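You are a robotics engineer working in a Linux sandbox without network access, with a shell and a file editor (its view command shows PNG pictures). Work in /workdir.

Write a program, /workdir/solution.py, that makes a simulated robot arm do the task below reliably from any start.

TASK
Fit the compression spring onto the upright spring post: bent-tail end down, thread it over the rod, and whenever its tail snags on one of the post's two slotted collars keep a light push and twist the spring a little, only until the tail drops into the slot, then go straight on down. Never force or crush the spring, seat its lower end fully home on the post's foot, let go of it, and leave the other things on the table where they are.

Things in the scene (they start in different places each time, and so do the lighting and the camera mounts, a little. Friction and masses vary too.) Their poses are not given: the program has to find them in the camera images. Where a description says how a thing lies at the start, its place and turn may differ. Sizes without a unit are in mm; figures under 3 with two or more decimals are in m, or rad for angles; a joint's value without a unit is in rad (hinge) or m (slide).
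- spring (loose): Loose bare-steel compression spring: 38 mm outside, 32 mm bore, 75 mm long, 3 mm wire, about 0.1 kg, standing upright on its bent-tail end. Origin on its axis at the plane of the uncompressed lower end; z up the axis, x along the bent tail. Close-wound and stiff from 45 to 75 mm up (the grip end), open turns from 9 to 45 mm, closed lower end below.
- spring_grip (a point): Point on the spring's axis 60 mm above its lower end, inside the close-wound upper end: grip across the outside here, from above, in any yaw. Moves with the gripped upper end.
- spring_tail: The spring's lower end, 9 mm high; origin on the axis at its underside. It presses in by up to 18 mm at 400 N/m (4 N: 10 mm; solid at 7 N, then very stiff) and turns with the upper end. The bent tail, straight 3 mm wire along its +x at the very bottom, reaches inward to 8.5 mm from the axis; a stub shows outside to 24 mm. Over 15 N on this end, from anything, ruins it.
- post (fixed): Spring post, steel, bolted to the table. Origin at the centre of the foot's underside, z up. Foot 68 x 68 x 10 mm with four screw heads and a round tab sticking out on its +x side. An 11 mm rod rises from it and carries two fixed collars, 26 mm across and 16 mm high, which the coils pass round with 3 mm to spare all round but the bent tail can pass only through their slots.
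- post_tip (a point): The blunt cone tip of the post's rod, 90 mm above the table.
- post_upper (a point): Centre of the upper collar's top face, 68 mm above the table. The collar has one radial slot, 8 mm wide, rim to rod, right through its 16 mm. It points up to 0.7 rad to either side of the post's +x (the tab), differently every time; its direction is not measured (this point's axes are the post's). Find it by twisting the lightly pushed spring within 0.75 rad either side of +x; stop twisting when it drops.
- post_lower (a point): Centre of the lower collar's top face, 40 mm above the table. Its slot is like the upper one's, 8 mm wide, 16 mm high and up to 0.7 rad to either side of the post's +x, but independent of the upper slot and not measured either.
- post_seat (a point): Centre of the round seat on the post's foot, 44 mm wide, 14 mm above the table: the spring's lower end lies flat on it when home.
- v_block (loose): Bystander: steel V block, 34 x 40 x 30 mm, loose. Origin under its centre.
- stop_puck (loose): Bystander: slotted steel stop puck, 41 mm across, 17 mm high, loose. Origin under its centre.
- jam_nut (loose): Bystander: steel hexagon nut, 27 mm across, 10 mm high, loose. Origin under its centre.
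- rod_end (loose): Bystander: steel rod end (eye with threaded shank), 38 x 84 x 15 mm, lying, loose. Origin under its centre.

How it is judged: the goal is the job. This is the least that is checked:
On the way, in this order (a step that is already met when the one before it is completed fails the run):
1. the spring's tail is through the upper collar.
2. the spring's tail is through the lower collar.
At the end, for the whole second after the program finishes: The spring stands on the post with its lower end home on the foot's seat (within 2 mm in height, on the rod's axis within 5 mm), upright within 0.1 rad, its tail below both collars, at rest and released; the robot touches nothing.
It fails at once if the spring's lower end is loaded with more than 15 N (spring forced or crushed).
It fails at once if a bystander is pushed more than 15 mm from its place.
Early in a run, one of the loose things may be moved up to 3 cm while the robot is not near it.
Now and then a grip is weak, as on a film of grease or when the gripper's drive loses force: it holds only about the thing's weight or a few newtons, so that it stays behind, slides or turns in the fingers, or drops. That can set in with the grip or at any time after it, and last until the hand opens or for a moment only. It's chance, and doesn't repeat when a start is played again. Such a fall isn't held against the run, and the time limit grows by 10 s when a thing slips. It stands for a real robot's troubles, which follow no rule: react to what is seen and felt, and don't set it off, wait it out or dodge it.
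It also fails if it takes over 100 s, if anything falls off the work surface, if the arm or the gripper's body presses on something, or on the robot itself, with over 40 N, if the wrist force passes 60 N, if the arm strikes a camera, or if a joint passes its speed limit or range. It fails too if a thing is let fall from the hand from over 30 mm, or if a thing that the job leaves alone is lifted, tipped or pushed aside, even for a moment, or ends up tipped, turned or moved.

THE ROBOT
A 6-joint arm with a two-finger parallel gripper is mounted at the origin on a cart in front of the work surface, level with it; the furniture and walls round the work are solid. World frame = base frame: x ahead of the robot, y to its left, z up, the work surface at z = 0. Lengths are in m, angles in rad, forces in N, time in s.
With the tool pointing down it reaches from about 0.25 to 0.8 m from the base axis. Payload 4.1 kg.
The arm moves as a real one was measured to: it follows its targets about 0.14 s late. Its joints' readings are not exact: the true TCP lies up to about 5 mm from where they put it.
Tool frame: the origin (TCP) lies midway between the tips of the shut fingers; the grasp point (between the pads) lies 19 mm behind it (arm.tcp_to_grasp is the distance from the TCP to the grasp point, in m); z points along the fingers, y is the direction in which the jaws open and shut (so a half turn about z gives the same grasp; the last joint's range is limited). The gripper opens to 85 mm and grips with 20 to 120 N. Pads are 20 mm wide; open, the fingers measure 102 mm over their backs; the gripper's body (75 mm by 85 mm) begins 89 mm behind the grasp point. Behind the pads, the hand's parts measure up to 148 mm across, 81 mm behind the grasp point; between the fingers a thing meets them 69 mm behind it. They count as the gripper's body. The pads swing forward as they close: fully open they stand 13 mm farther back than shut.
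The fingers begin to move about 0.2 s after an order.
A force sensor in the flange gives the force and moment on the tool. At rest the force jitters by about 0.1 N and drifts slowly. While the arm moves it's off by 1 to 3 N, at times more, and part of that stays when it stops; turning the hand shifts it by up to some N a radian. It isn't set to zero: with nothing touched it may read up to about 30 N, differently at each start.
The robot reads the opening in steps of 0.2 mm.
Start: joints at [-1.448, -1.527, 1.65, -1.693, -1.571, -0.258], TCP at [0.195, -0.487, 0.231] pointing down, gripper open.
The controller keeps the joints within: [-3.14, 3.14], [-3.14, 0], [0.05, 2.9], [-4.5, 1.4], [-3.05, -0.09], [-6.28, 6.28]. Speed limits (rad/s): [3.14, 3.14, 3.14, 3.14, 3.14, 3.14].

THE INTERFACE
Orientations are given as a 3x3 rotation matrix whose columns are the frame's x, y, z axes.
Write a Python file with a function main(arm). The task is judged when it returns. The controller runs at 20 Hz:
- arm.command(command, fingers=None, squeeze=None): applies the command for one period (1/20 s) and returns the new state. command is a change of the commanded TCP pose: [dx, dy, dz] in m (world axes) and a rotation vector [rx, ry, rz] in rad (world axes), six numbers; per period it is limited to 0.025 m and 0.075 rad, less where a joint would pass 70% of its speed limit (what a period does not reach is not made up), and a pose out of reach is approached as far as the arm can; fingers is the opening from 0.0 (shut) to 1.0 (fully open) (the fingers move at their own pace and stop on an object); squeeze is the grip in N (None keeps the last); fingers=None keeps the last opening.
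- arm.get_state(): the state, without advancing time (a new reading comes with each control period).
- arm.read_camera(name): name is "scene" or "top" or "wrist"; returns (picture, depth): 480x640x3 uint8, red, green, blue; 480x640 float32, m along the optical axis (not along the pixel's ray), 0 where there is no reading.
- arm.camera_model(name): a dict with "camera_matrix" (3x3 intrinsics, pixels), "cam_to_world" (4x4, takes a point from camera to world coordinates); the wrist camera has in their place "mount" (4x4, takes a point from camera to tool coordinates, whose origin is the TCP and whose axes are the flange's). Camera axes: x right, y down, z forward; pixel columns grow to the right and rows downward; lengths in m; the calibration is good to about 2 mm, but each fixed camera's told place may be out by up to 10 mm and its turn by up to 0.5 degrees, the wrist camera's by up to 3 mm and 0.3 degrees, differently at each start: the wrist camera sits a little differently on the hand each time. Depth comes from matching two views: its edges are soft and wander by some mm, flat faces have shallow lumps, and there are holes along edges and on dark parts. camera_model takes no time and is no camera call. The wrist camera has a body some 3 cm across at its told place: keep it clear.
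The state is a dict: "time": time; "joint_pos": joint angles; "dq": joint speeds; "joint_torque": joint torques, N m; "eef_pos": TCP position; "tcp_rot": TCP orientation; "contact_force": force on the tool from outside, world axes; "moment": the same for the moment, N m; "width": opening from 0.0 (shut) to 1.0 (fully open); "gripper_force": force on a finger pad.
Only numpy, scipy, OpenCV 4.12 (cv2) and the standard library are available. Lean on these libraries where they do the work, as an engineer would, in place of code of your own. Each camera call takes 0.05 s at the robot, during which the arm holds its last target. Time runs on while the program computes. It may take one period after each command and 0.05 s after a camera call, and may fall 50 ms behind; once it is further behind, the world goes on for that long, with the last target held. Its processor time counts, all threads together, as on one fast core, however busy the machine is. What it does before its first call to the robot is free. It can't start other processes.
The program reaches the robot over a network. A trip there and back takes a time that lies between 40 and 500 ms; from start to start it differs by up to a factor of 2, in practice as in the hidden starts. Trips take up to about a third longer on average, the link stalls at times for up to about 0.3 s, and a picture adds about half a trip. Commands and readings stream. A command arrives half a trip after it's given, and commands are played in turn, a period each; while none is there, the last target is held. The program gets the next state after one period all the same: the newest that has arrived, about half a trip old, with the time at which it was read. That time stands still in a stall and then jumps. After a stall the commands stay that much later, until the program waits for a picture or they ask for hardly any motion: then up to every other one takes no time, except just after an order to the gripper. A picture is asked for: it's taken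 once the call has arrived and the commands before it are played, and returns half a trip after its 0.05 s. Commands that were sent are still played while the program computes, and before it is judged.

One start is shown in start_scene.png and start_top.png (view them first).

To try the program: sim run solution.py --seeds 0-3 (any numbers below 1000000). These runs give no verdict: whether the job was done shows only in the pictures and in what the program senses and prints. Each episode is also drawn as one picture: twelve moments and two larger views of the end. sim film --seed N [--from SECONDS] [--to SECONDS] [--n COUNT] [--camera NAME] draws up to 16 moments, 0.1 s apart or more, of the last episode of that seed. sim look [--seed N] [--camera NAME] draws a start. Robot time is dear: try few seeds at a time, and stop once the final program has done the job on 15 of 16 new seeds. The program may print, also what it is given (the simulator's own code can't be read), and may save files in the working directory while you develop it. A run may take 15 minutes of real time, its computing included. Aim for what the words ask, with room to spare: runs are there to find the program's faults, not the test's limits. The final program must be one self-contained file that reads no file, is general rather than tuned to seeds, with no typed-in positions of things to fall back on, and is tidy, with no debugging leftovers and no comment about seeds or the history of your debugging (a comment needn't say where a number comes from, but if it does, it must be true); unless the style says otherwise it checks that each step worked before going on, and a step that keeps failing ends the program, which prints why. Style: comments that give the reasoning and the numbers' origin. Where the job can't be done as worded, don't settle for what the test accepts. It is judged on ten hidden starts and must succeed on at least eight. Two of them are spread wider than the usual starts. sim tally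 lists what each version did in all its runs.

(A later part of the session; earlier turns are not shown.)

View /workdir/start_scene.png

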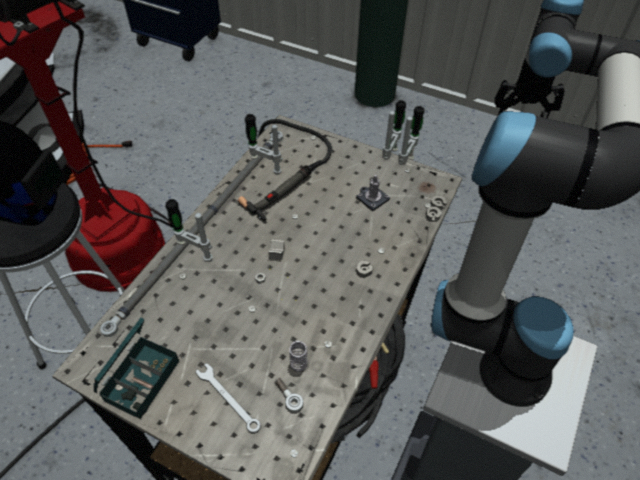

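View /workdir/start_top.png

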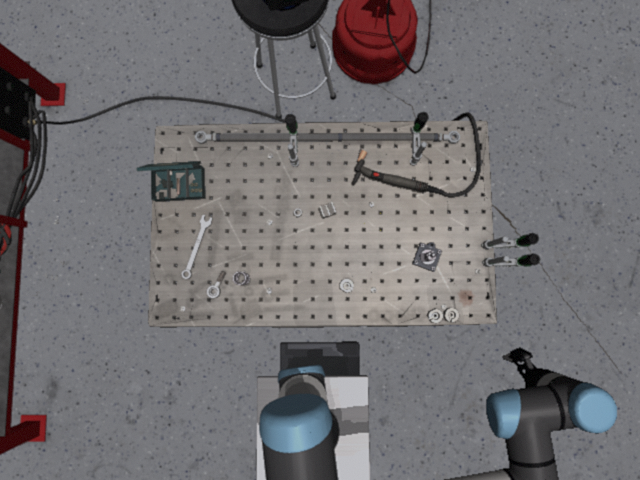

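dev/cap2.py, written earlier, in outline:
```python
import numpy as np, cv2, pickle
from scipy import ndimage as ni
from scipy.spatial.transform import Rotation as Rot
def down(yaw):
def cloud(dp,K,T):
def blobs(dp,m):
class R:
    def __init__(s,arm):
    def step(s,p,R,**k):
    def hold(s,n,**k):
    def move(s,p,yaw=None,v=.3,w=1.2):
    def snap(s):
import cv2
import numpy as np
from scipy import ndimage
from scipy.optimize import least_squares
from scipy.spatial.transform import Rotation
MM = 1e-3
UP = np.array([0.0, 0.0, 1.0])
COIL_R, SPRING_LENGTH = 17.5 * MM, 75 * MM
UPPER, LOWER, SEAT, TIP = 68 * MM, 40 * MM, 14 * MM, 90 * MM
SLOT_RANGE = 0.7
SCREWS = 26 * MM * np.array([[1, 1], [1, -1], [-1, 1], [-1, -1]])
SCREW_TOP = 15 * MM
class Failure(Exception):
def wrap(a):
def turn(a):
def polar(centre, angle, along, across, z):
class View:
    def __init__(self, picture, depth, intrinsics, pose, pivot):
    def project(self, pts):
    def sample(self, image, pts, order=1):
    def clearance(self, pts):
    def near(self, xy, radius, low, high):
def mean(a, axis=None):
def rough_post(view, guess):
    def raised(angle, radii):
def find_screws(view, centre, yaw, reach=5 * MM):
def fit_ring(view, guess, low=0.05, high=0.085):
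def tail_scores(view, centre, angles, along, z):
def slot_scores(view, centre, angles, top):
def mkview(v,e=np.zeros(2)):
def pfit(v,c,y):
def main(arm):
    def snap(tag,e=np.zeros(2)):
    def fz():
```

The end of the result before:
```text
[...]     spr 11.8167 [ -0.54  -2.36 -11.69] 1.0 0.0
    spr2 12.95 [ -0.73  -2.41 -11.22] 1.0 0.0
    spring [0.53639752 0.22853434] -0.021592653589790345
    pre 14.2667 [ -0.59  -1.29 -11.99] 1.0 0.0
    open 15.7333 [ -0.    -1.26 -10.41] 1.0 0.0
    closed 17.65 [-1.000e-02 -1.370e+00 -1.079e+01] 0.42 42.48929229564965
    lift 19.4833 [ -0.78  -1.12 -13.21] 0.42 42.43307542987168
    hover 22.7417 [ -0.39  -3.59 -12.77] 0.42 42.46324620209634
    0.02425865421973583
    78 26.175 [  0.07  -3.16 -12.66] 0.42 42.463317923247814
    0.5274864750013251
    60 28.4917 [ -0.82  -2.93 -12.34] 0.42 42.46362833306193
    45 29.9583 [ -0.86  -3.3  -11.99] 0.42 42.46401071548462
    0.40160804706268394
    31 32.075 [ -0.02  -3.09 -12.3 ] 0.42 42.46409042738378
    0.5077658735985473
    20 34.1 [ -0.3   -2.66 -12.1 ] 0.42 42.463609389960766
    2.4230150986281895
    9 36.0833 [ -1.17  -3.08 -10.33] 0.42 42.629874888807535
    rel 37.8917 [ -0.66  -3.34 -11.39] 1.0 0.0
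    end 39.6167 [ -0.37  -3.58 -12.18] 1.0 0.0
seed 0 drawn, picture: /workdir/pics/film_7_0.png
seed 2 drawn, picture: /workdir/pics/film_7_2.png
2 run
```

```bash
cd /workdir; ls dev/*.pkl; cat > dev/v7.py <<'E'
import sys,glob;sys.path.insert(0,'dev')
from cap2 import *
for f in glob.glob('dev/c2_*.pkl'):
    D=pickle.load(open(f,'rb'));a=[];h=[];g=[]
    for v in D['v']:
        if v['tag'] in('post','obl','spr','spr2','45','20','pre') or (v['tag']=='tw' and v is not D['v'][-5]):continue
        sl=(slice(200,440),slice(220,390));im=v['im'][sl].astype(float);dp=v['dp'][sl]
        z=lambda x:cv2.resize(x,None,fx=2,fy=2,interpolation=cv2.INTER_NEAREST)
        x=z(np.clip(im[...,::-1]*1.5,0,255).astype('u1'));cv2.putText(x,v['tag'],(5,20),0,.7,(0,255,255),2);a.append(x)
        ch=(im[...,2]-im[...,0])/(im.mean(-1)+5);g.append(z(cv2.applyColorMap(np.clip((ch+.25)/.5*255,0,255).astype('u1'),cv2.COLORMAP_TURBO)))
        H=cv2.applyColorMap(np.clip((dp-.15)/.15*255,0,255).astype('u1'),cv2.COLORMAP_TURBO);H[dp==0]=0;h.append(z(H))
    cv2.imwrite(f[:-4]+'a.png',np.vstack([np.hstack(x[:6]) for x in(a,g,h)]));cv2.imwrite(f[:-4]+'b.png',np.vstack([np.hstack(x[6:]) for x in(a,g,h)]))
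E
python3 dev/v7.py
```

View /workdir/dev/c2_547a.png

View /workdir/dev/c2_547b.png

View /workdir/pics/film_7_0.png

```text
dev/c0_175.pkl
dev/c0_4396.pkl
dev/c0_910.pkl
dev/c1_547.pkl
dev/c1_618.pkl
dev/c2_547.pkl
dev/c2_591.pkl
```

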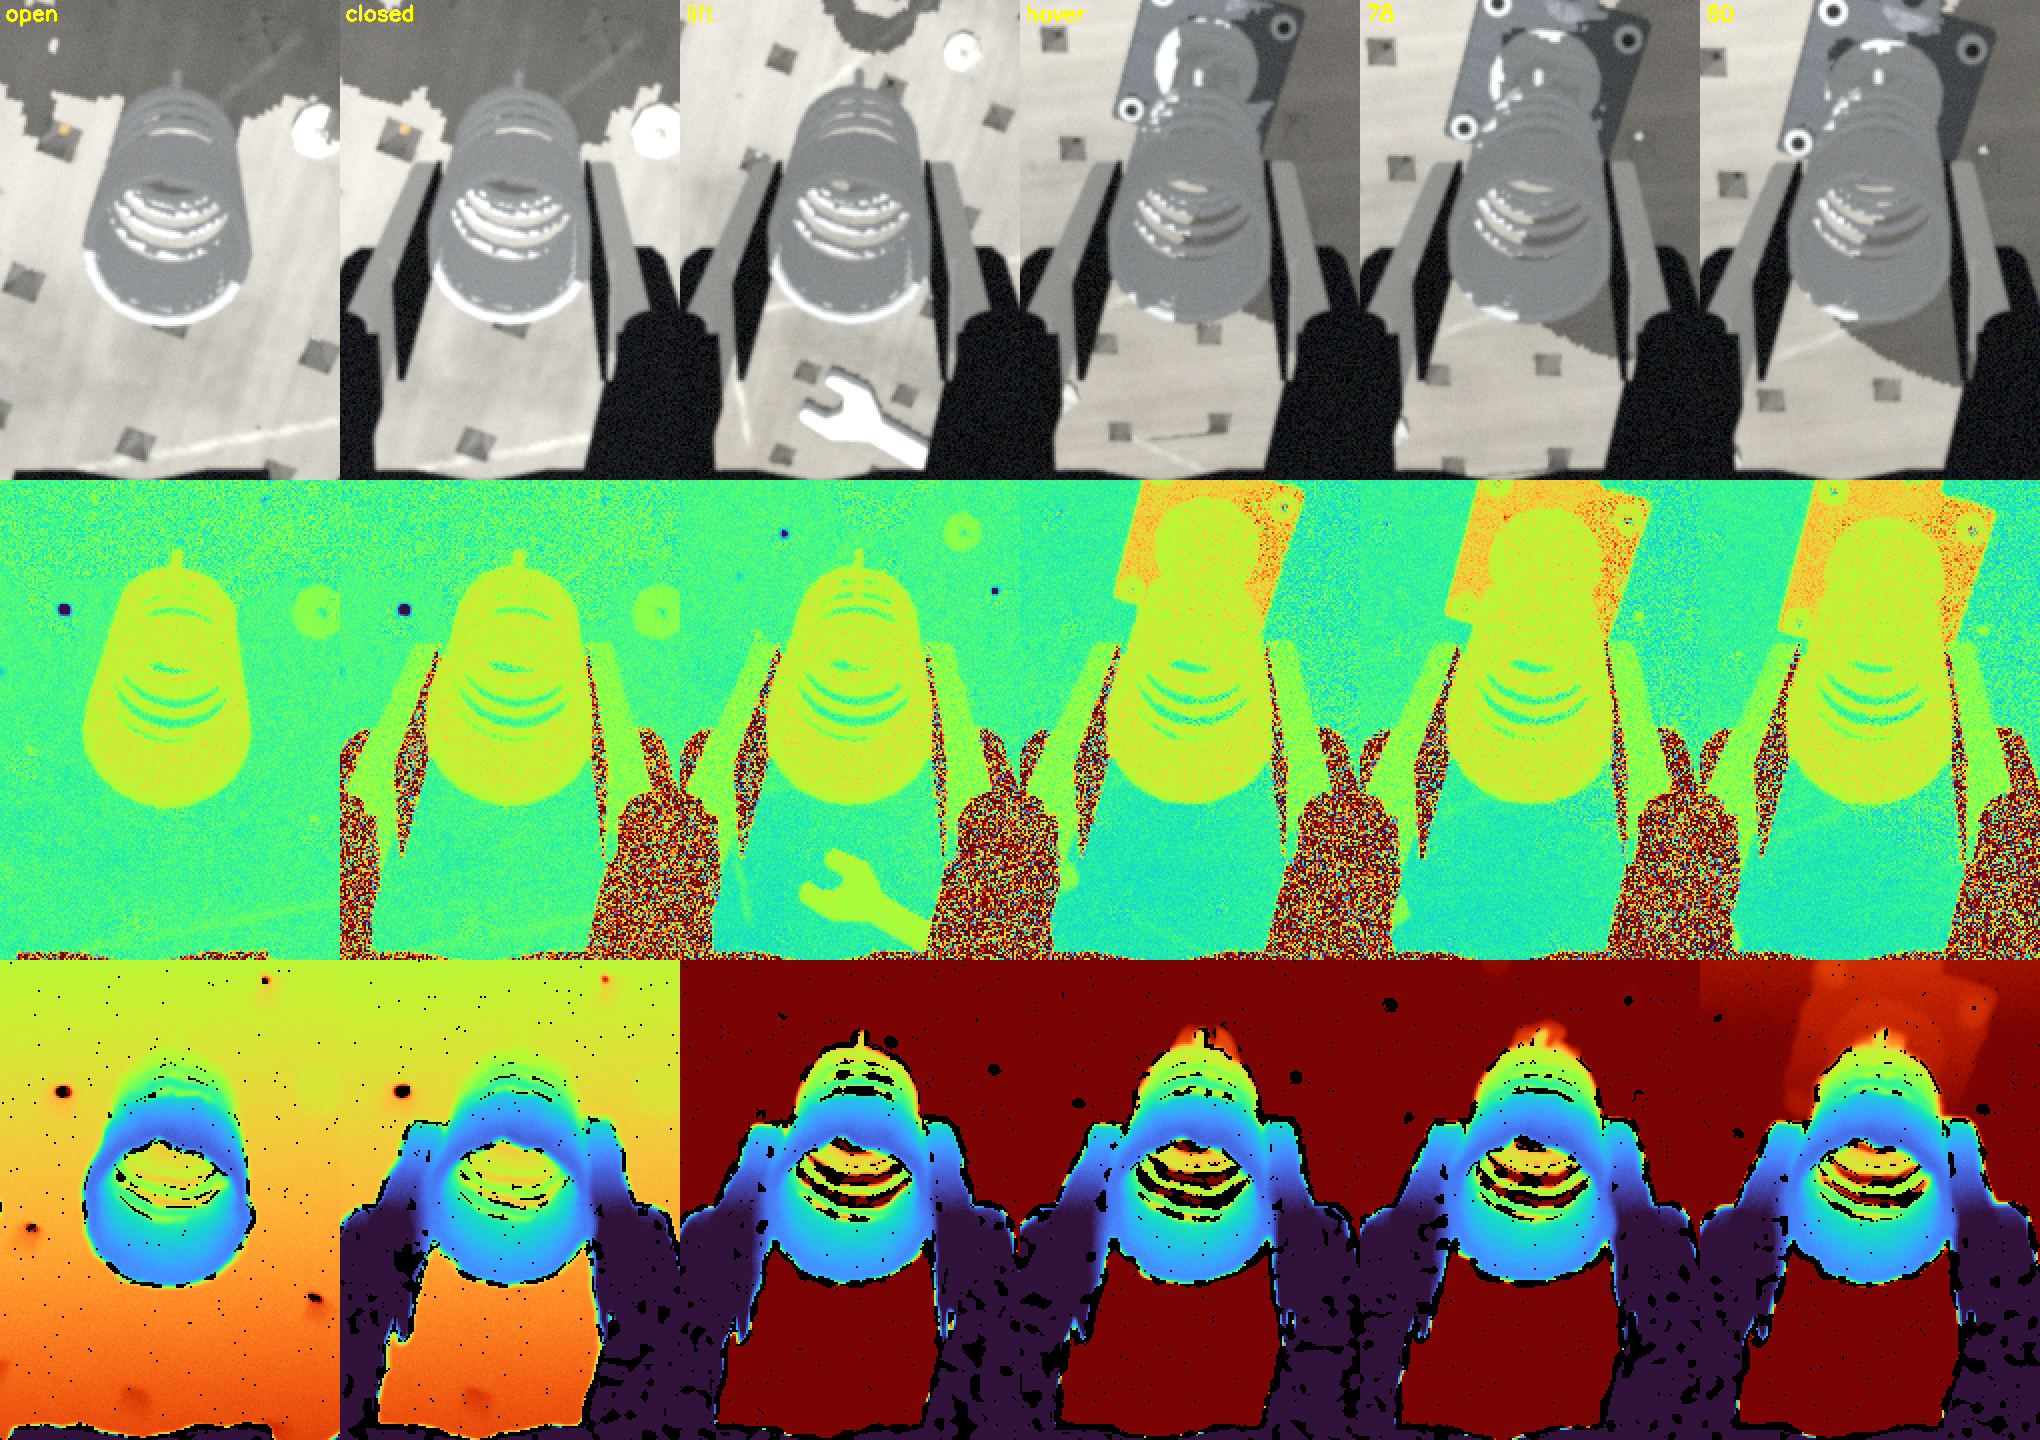

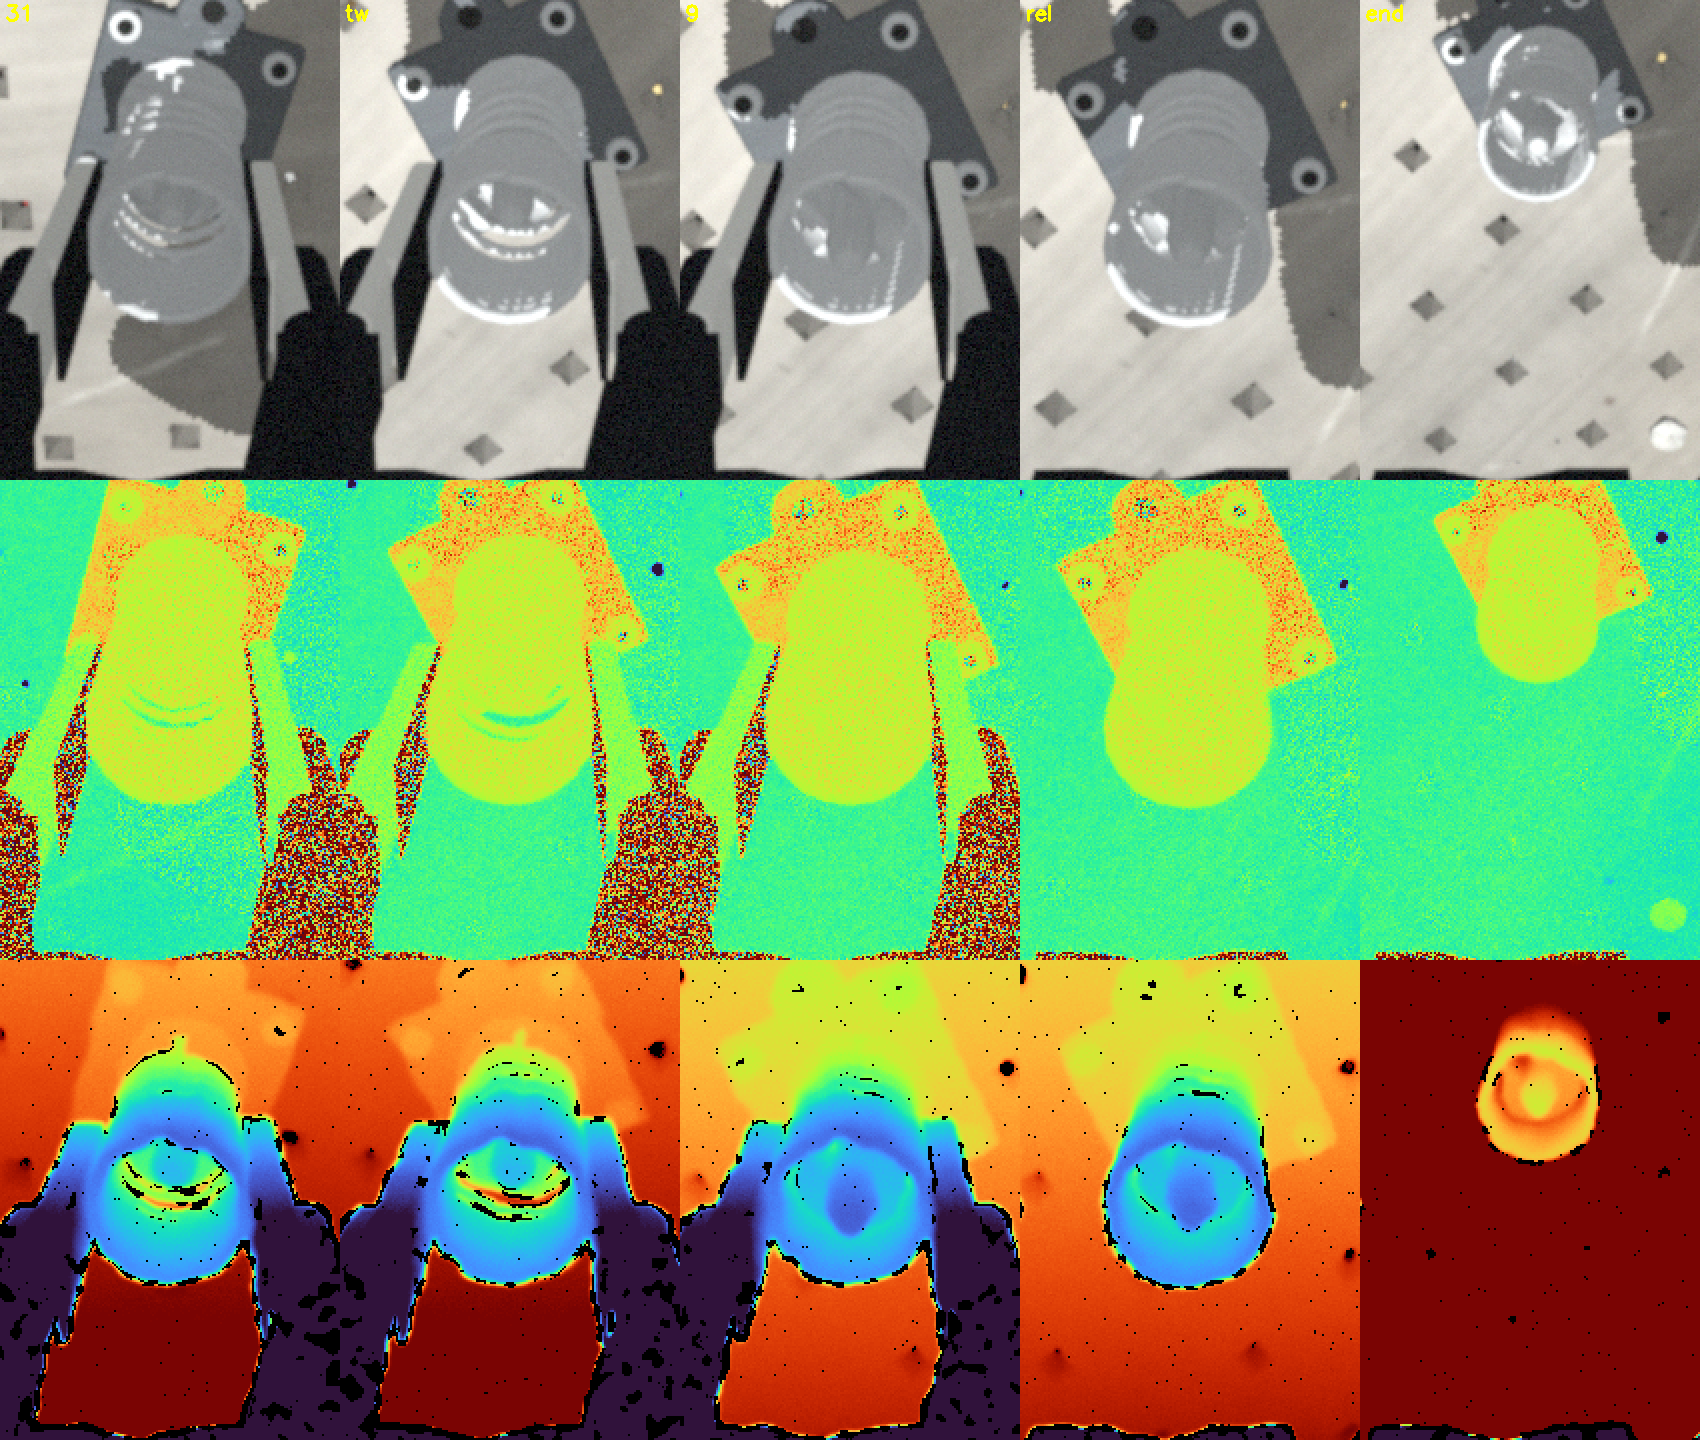

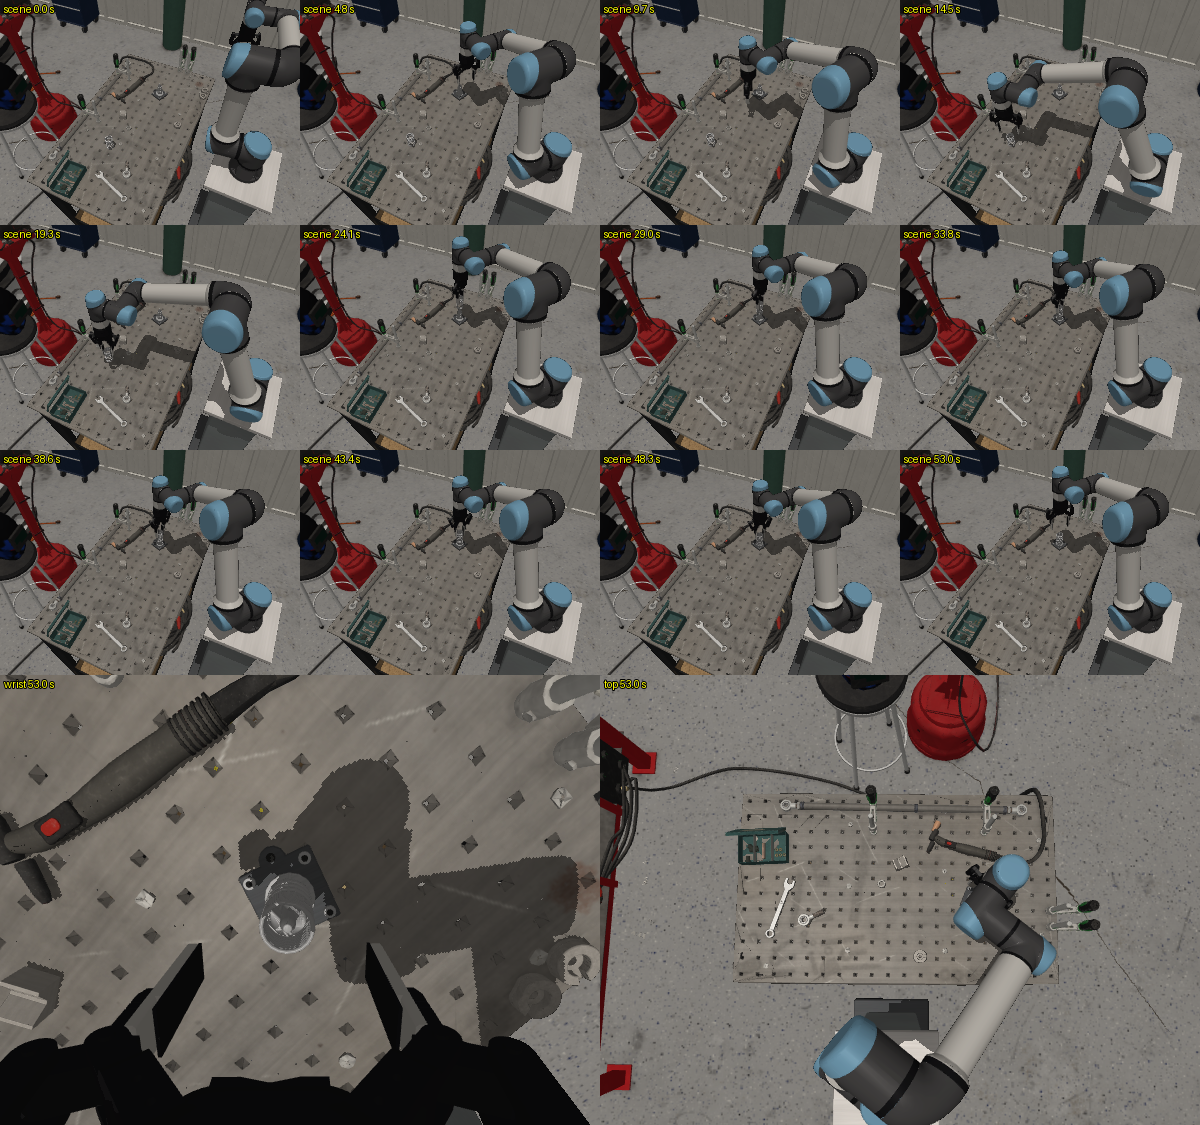

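```bash
cd /workdir; cat > dev/tube.py <<'E'
def unit(v):
    return v / np.linalg.norm(v)

def basis(axis, x_hint):
    x = unit(x_hint - axis * (x_hint @ axis))
    return np.column_stack([x, np.cross(axis, x), axis])

def tube_misfit(pts, eye, top, axis):
    rel = pts - top
    along = rel @ axis
    radial = rel - along[:, None] * axis
    r = np.linalg.norm(radial, axis=1) + 1e-9
    sight = eye - pts
    facing = np.einsum("ij,ij->i", radial, sight) / r / np.linalg.norm(sight, axis=1)
    wall = r - COIL_R - 1.2 * MM * np.tanh(facing / 0.05)
    return wall, along

def fit_tube(pts, eye, top, axis, scales=(4 * MM, 1.2 * MM)):
    for scale in scales:
        frame = basis(axis, np.array([0.6, 0.7, 0.4]))[:, :2]
        _, along = tube_misfit(pts, eye, top, axis)
        use = pts[(along > -SPRING_LENGTH) & (along < 0.02)]
        def pose(p):
            return top + frame @ p[:2], unit(axis + frame @ p[2:] / SPRING_LENGTH)
        p = least_squares(lambda p: tube_misfit(use, eye, *pose(p))[0], np.zeros(4), loss="cauchy", f_scale=scale, x_scale=MM, max_nfev=15, diff_step=None).x
        top, axis = pose(p)
        wall, along = tube_misfit(pts, eye, top, axis)
        on = np.abs(wall) < 2.5 * MM
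        top = top + axis * np.percentile(along[on], 96)
    return top, axis, on.mean(), on.sum()

def stub_map(view, top, axis, xh, angles, squash):
    B = basis(axis, xh)
    out=[]
    a = angles[:, None, None, None]; z = (-SPRING_LENGTH + 1.5 * MM + squash)[None, :, None, None]
    along = np.array([21, 22, 23])[:, None] * MM
    def fill(across):
        pts = polar((0, 0), a, along, np.array(across) * MM, z) @ B.T + top
        return mean(np.nan_to_num(1 - np.clip(view.clearance(pts) / (12 * MM), 0, 1), nan=0.5), (2, 3))
    return fill((-.7, 0, .7)) - np.maximum(fill((3, 4)), fill((-3, -4)))
E
cat > dev/v8.py <<'E'
import sys,glob,time;sys.path.insert(0,'dev')
from cap2 import *
exec(open('dev/tube.py').read())
ims=[]
for f,c in (('dev/c2_547.pkl',(.56027,-.27108)),('dev/c2_591.pkl',(.596015,-.19713))):
    D=pickle.load(open(f,'rb'));row=[]
    for v in D['v'][5:]:
        V=mkview(v,v['e']);tcp=v['s']['eef_pos']-V.table*UP;Rt=V.level@v['s']['tcp_rot'];t=time.process_time()
        pts=V.near(tcp[:2],.045,.017,.25);L=(pts-tcp)@Rt
        pts=pts[(abs(L[:,1])<.0165)&(L[:,2]>-.06)&(np.linalg.norm(pts[:,:2]-c,axis=1)>.0145)][::4]
        top0=tcp+.032*UP if v['tag'] not in('pre','end') else np.r_[tcp[:2],.073 if v['tag']=='pre' else .087]
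        top,ax,fr,n=fit_tube(pts,V.eye,top0+[.002,.001,.003],unit(UP+[.05,0,0]))
        A=np.arange(-1.6,1.6,.02);S=np.arange(-4,16)*MM;m=stub_map(V,top,ax,Rt[:,0],A,S);i=np.unravel_index(m.argmax(),m.shape)
        print('%7s'%v['tag'],'top',((top-tcp)@Rt*1e3).round(1),'bot',((top-.075*ax-tcp)@Rt*1e3).round(1)[:2],'topz %.1f'%(top[2]*1e3),'tilt',(ax@Rt).round(3)[:2],round(fr,2),n,'stub %.2f %.0f %.2f'%(A[i[0]],S[i[1]]*1e3,m.max()),'t %.3f'%(time.process_time()-t),round(V.table*1e3,1), [round(x[2],2) for x in find_screws(V,np.array(c),-.39 if '547' in f else -.337,.002)], np.round([(x[1]-c-turn(-.3939 if '547' in f else -.337)@x[0])*1e3 for x in find_screws(V,np.array(c),-.3939 if '547' in f else -.337,.002)][:2],1).tolist())
E
python3 dev/v8.py | sed 's/np.float32//g'
```

```text
    pre top [-0.5 -0.6 20.2] bot [-2.5 -1.8] topz 71.7 tilt [0.026 0.017] 0.9 713 stub -0.08 8 0.20 t 0.135 3.1 [(0.13), (0.0), (0.0), (0.0)] [[-1.5, -1.7], [-2.0, -2.0]]
   open top [ -0.7  -0.2 -31.3] bot [-3.8 -1.1] topz 72.4 tilt [0.041 0.012] 0.9 1292 stub 0.72 14 0.15 t 0.139 3.0 [(0.0), (0.0), (0.0), (0.0)] [[-2.0, -2.0], [-2.0, -2.0]]
 closed top [ -0.7   0.3 -30.7] bot [-3.5 -0.8] topz 71.8 tilt [0.038 0.014] 0.91 1300 stub -1.56 11 0.17 t 0.138 3.0 [(0.0), (0.0), (0.0), (0.0)] [[-2.0, -2.0], [-2.0, -2.0]]
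   lift top [ -0.8   0.3 -30.2] bot [-3.2 -0.2] topz 180.9 tilt [0.032 0.007] 0.85 1324 stub -0.04 -4 0.71 t 0.136 3.4 [(0.04), (0.14), (0.07), (0.0)] [[2.0, 2.0], [-2.0, -2.0]]
  hover top [ -0.9   0.4 -30.2] bot [-2.9 -0.2] topz 175.9 tilt [0.025 0.008] 0.9 1340 stub -0.04 -2 0.89 t 0.134 3.3 [(0.95), (0.92), (0.92), (0.23)] [[-0.2, 0.0], [-0.0, -0.0]]
     78 top [ -0.9   0.4 -30.1] bot [-2.6 -0.3] topz 151.5 tilt [0.023 0.009] 0.89 1380 stub -0.04 -2 0.96 t 0.141 3.2 [(0.96), (0.91), (0.92), (0.38)] [[0.0, 0.0], [-0.0, -0.0]]
     60 top [ -0.9   0.2 -29.9] bot [-2.6 -0.4] topz 133.3 tilt [0.023 0.008] 0.89 1414 stub -0.04 -2 0.97 t 0.144 3.2 [(0.96), (0.91), (0.92), (0.17)] [[0.0, 0.0], [-0.0, -0.0]]
     45 top [ -0.8   0.3 -30. ] bot [-2.7 -0.6] topz 118.4 tilt [0.025 0.012] 0.88 1375 stub -0.06 -4 1.00 t 0.144 3.1 [(0.96), (0.9), (0.51), (0.28)] [[0.0, 0.0], [-0.0, -0.0]]
     31 top [ -1.    0.3 -30.2] bot [-2.  -0.5] topz 105.1 tilt [0.014 0.011] 0.91 1402 stub -0.04 8 0.98 t 0.140 3.1 [(0.96), (0.9), (0.14), (0.16)] [[0.0, -0.2], [-0.0, -0.0]]
     tw top [ -1.    0.3 -30.2] bot [-1.9 -0.4] topz 105.1 tilt [0.012 0.01 ] 0.91 1427 stub -0.02 6 0.90 t 0.149 3.1 [(0.96), (0.91), (0.29), (0.16)] [[0.0, -0.2], [-0.0, -0.2]]
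     tw top [ -0.9   0.3 -30.1] bot [-2.2 -0.6] topz 104.9 tilt [0.018 0.012] 0.92 1418 stub -0.04 5 1.00 t 0.158 3.1 [(0.75), (0.91), (0.26), (0.22)] [[0.0, -0.2], [-0.0, -0.2]]
     tw top [ -1.    0.1 -30.3] bot [-2.1 -0.6] topz 105.2 tilt [0.014 0.01 ] 0.92 1422 stub -0.04 5 1.00 t 0.150 3.0 [(0.76), (0.92), (0.3), (0.17)] [[0.0, -0.2], [-0.0, -0.2]]
     tw top [ -0.9   0.3 -30.3] bot [-2.4 -0.1] topz 105.2 tilt [0.02  0.005] 0.91 1418 stub -0.02 7 1.00 t 0.142 3.0 [(0.76), (0.92), (0.14), (0.27)] [[0.2, -0.2], [-0.0, -0.2]]
     tw top [ -0.9   0.3 -30.1] bot [-2.4 -0.6] topz 105.0 tilt [0.02  0.013] 0.92 1420 stub -0.04 7 1.00 t 0.141 3.1 [(0.71), (0.91), (0.37), (0.7)] [[0.0, 0.0], [-0.0, -0.2]]
     tw top [ -0.9   0.2 -30.2] bot [-2.6 -0.1] topz 104.6 tilt [0.023 0.005] 0.9 1382 stub 0.00 -2 1.00 t 0.144 3.1 [(0.75), (0.92), (0.17), (0.82)] [[0.0, -0.2], [0.2, -0.2]]
     20 top [ -1.1   0.4 -30.3] bot [-2.  -0.4] topz 93.8 tilt [0.013 0.011] 0.92 1341 stub -0.02 3 0.64 t 0.134 3.1 [(0.74), (0.92), (0.4), (0.75)] [[0.2, -0.5], [0.2, -0.2]]
      9 top [ -1.    0.4 -30.5] bot [-1.8 -0.5] topz 83.2 tilt [0.01  0.012] 0.96 1233 stub -0.02 10 0.20 t 0.116 3.0 [(0.69), (0.91), (0.21), (0.75)] [[0.0, -0.2], [0.2, -0.2]]
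    rel top [ -1.3  -0.1 -30.9] bot [-2.2 -0.5] topz 86.1 tilt [0.012 0.006] 0.96 1306 stub 0.34 15 0.19 t 0.122 3.0 [(0.78), (0.92), (0.13), (0.84)] [[0.0, -0.5], [0.2, -0.2]]
    end top [-0.8 -0.4 39.5] bot [-1.7 -1.1] topz 85.4 tilt [0.012 0.009] 0.93 591 stub -0.04 6 0.21 t 0.116 3.3 [(0.74), (0.92), (0.15), (0.74)] [[-0.2, -0.2], [-0.0, -0.0]]
    pre top [ 1.2 -0.8 20.5] bot [-0.2 -0.7] topz 70.9 tilt [ 0.019 -0.001] 0.9 711 stub -0.08 12 0.21 t 0.113 3.5 [(0.13), (0.09), (0.1), (0.18)] [[1.5, -2.0], [2.0, -2.0]]
   open top [  1.1  -1.2 -30.2] bot [-1.2 -1.2] topz 71.7 tilt [0.031 0.001] 0.89 1253 stub 0.04 9 0.20 t 0.124 3.0 [(0.05), (0.18), (-0.04), (0.07)] [[-1.5, -0.0], [1.0, -1.5]]
 closed top [  1.2  -0.  -29.1] bot [-1.4  0.2] topz 70.7 tilt [ 0.035 -0.003] 0.89 1265 stub 0.02 9 0.21 t 0.129 3.0 [(0.06), (0.2), (0.05), (0.08)] [[-2.0, 2.0], [0.7, 0.0]]
   lift top [  1.   -0.1 -29. ] bot [-1.1 -0. ] topz 179.2 tilt [ 0.028 -0.   ] 0.86 1324 stub 0.00 -2 0.75 t 0.121 4.1 [(0.12), (0.09), (0.1), (0.17)] [[-0.5, -2.0], [-1.0, 0.8]]
  hover top [  1.   -0.1 -29.1] bot [-0.9 -0.4] topz 174.6 tilt [0.025 0.005] 0.89 1330 stub -0.02 -4 0.88 t 0.129 4.0 [(0.92), (0.94), (0.08), (0.92)] [[-0.3, -0.0], [-0.0, 0.3]]
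     78 top [  1.1  -0.  -28.9] bot [-0.8 -0.4] topz 150.1 tilt [0.024 0.005] 0.89 1358 stub 0.00 -1 0.84 t 0.142 3.8 [(0.92), (0.8), (0.35), (0.92)] [[-0.3, -0.3], [-0.3, 0.3]]
     60 top [  1.   -0.1 -29.1] bot [-0.9 -0.4] topz 132.5 tilt [0.025 0.004] 0.9 1390 stub 0.00 -1 0.95 t 0.136 3.6 [(0.92), (0.76), (0.26), (0.93)] [[-0.3, -0.3], [-0.3, 0.3]]
     45 top [  1.  -0. -29.] bot [-0.7 -0.8] topz 117.6 tilt [0.022 0.01 ] 0.86 1361 stub -0.04 -3 1.00 t 0.160 3.5 [(0.92), (0.82), (0.59), (0.92)] [[-0.3, -0.3], [-0.0, 0.0]]
     31 top [  1.    0.1 -29.1] bot [-0.7 -1.1] topz 103.8 tilt [0.023 0.016] 0.9 1332 stub -0.02 1 1.00 t 0.161 3.3 [(0.92), (0.94), (0.25), (0.92)] [[-0.3, -0.3], [-0.0, 0.0]]
     20 top [  0.9  -0.1 -29. ] bot [-0.1 -0.4] topz 92.8 tilt [0.014 0.005] 0.92 1286 stub 0.00 3 0.64 t 0.138 3.2 [(0.92), (0.94), (0.13), (0.93)] [[-0.0, -0.3], [-0.0, 0.0]]
      9 top [  0.8  -0.  -29.3] bot [-0.  -0.2] topz 82.4 tilt [0.011 0.002] 0.94 1136 stub 0.00 10 0.29 t 0.130 3.1 [(0.92), (0.94), (0.13), (0.92)] [[-0.0, -0.3], [-0.0, 0.0]]
    rel top [  0.8   0.1 -30.1] bot [-0.  -0.4] topz 85.6 tilt [0.01  0.007] 0.95 1200 stub 0.00 5 0.26 t 0.127 3.1 [(0.92), (0.82), (0.13), (0.92)] [[-0.0, -0.3], [-0.0, 0.0]]
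    end top [ 1.2  0.4 39.9] bot [0.3 0.4] topz 84.9 tilt [ 0.011 -0.001] 0.93 521 stub -0.04 12 0.24 t 0.121 3.8 [(0.93), (0.79), (0.07), (0.92)] [[-0.3, -0.0], [-0.3, 0.3]]
```

```bash
cd /workdir; cat > dev/v9.py <<'E'
import sys,glob,time;sys.path.insert(0,'dev')
from cap2 import *
exec(open('dev/tube.py').read())
ims=[]
for f in ('dev/c2_547.pkl','dev/c2_591.pkl'):
    D=pickle.load(open(f,'rb'));row=[]
    for v in D['v'][4:10]:
        V=mkview(v,v['e']);tcp=v['s']['eef_pos']-V.table*UP;Rt=V.level@v['s']['tcp_rot']
        # silhouette fit of the two end rings from chroma
        if v['tag'] in('spr2','pre','open'): z0=0;z1=.0727;c=fit_ring(V,tcp[:2] if v['tag']!='spr2' else V.eye[:2])[0]
        else: c=tcp[:2];z1=tcp[2]+.031;z0=z1-(.0727 if v['tag']=='closed' else .075)
        yaw=np.arctan2(Rt[1,0],Rt[0,0])
        def edge(z,A):
            r=np.arange(14,24,.1)*MM;p=V.sample(V.blue,polar(c,A[:,None,None]+yaw,r[:,None],np.array([-1,0,1])*MM,z)).mean(2)
            g=-ndimage.gaussian_filter1d(p,8,order=1,axis=1);rr=r[g.argmax(1)];X=polar(c,A+yaw,rr,0,0)[:,:2]
            return least_squares(lambda q:np.linalg.norm(X-q,axis=1)-.019,c,loss='cauchy',f_scale=.0004,x_scale=MM).x
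        top=edge(z1-.0015,np.linspace(2.1,4.2,30) if v['tag']!='spr2' else np.linspace(0,6.28,60));bot=edge(z0+.0015,np.r_[np.linspace(-1.2,-.25,15),np.linspace(.25,1.2,15)])
        print(v['tag'],'top',((top-tcp[:2])@Rt[:2,:2]*1e3).round(2),'bot',((bot-tcp[:2])@Rt[:2,:2]*1e3).round(2),'world',(top*1e3).round(1),(c*1e3).round(1))
        if v['tag'] in('spr2','hover'):continue
        pts=V.near(tcp[:2],.045,.005,.25);L=(pts-tcp)@Rt;pts=pts[(abs(L[:,1])<.0165)&(L[:,2]>-.06)]
        cc=top;rad=pts[:,:2]-cc;r=np.linalg.norm(rad,axis=1);s=z1-pts[:,2];front=rad@Rt[:2,0]>0
        im=np.full((800,400,3),255,'u1')
        for rr,ss,ff in zip(r,s,front): cv2.circle(im,(int(200+(rr-.0175)*2e4),int(30+ss*1e4)),0,(0,0,255) if ff else (255,0,0))
        for x in(170,200,230):cv2.line(im,(x,0),(x,800),(0,160,0))
        for y in range(30,800,100):cv2.line(im,(0,y),(400,y),(200,200,200))
        row.append(im)
    ims.append(np.hstack(row))
cv2.imwrite('dev/o.png',np.vstack(ims))
E
python3 dev/v9.py
```

View /workdir/dev/o.png

```text
spr2 top [81.84  7.69] bot [84.86  8.84] world [643.5 142. ] [643.2 142.1]
pre top [-0.58 -0.33] bot [-1.23 -0.48] world [643.4 142.8] [643.6 141.7]
open top [-0.7  -0.48] bot [-1.01 -0.97] world [643.5 142.9] [643.8 141.9]
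closed top [-0.5   0.19] bot [-1.16 -0.24] world [642.9 142.6] [643.2 142.1]
lift top [-0.47  0.04] bot [-1.86 -0.14] world [643.  142.6] [643.2 142.1]
hover top [-0.21  0.45] bot [2.45 0.09] world [ 560.  -271.5] [ 560.2 -271. ]
spr2 top [81.82  7.67] bot [83.59  6.92] world [536.8 228.6] [536.4 228.5]
pre top [ 1.91 -0.9 ] bot [ 0.53 -1.1 ] world [538.3 229.4] [538.5 229.1]
open top [ 2.19 -1.  ] bot [ 0.57 -1.39] world [538.6 229.5] [538.8 229.5]
closed top [2.42 0.16] bot [ 0.38 -0.28] world [538.8 228.3] [536.4 228.5]
lift top [2.48 0.21] bot [ 0.16 -0.51] world [538.8 228.3] [536.3 228.5]
hover top [2.46 0.29] bot [0.75 0.1 ] world [ 597.1 -199.3] [ 596.  -197.1]
```

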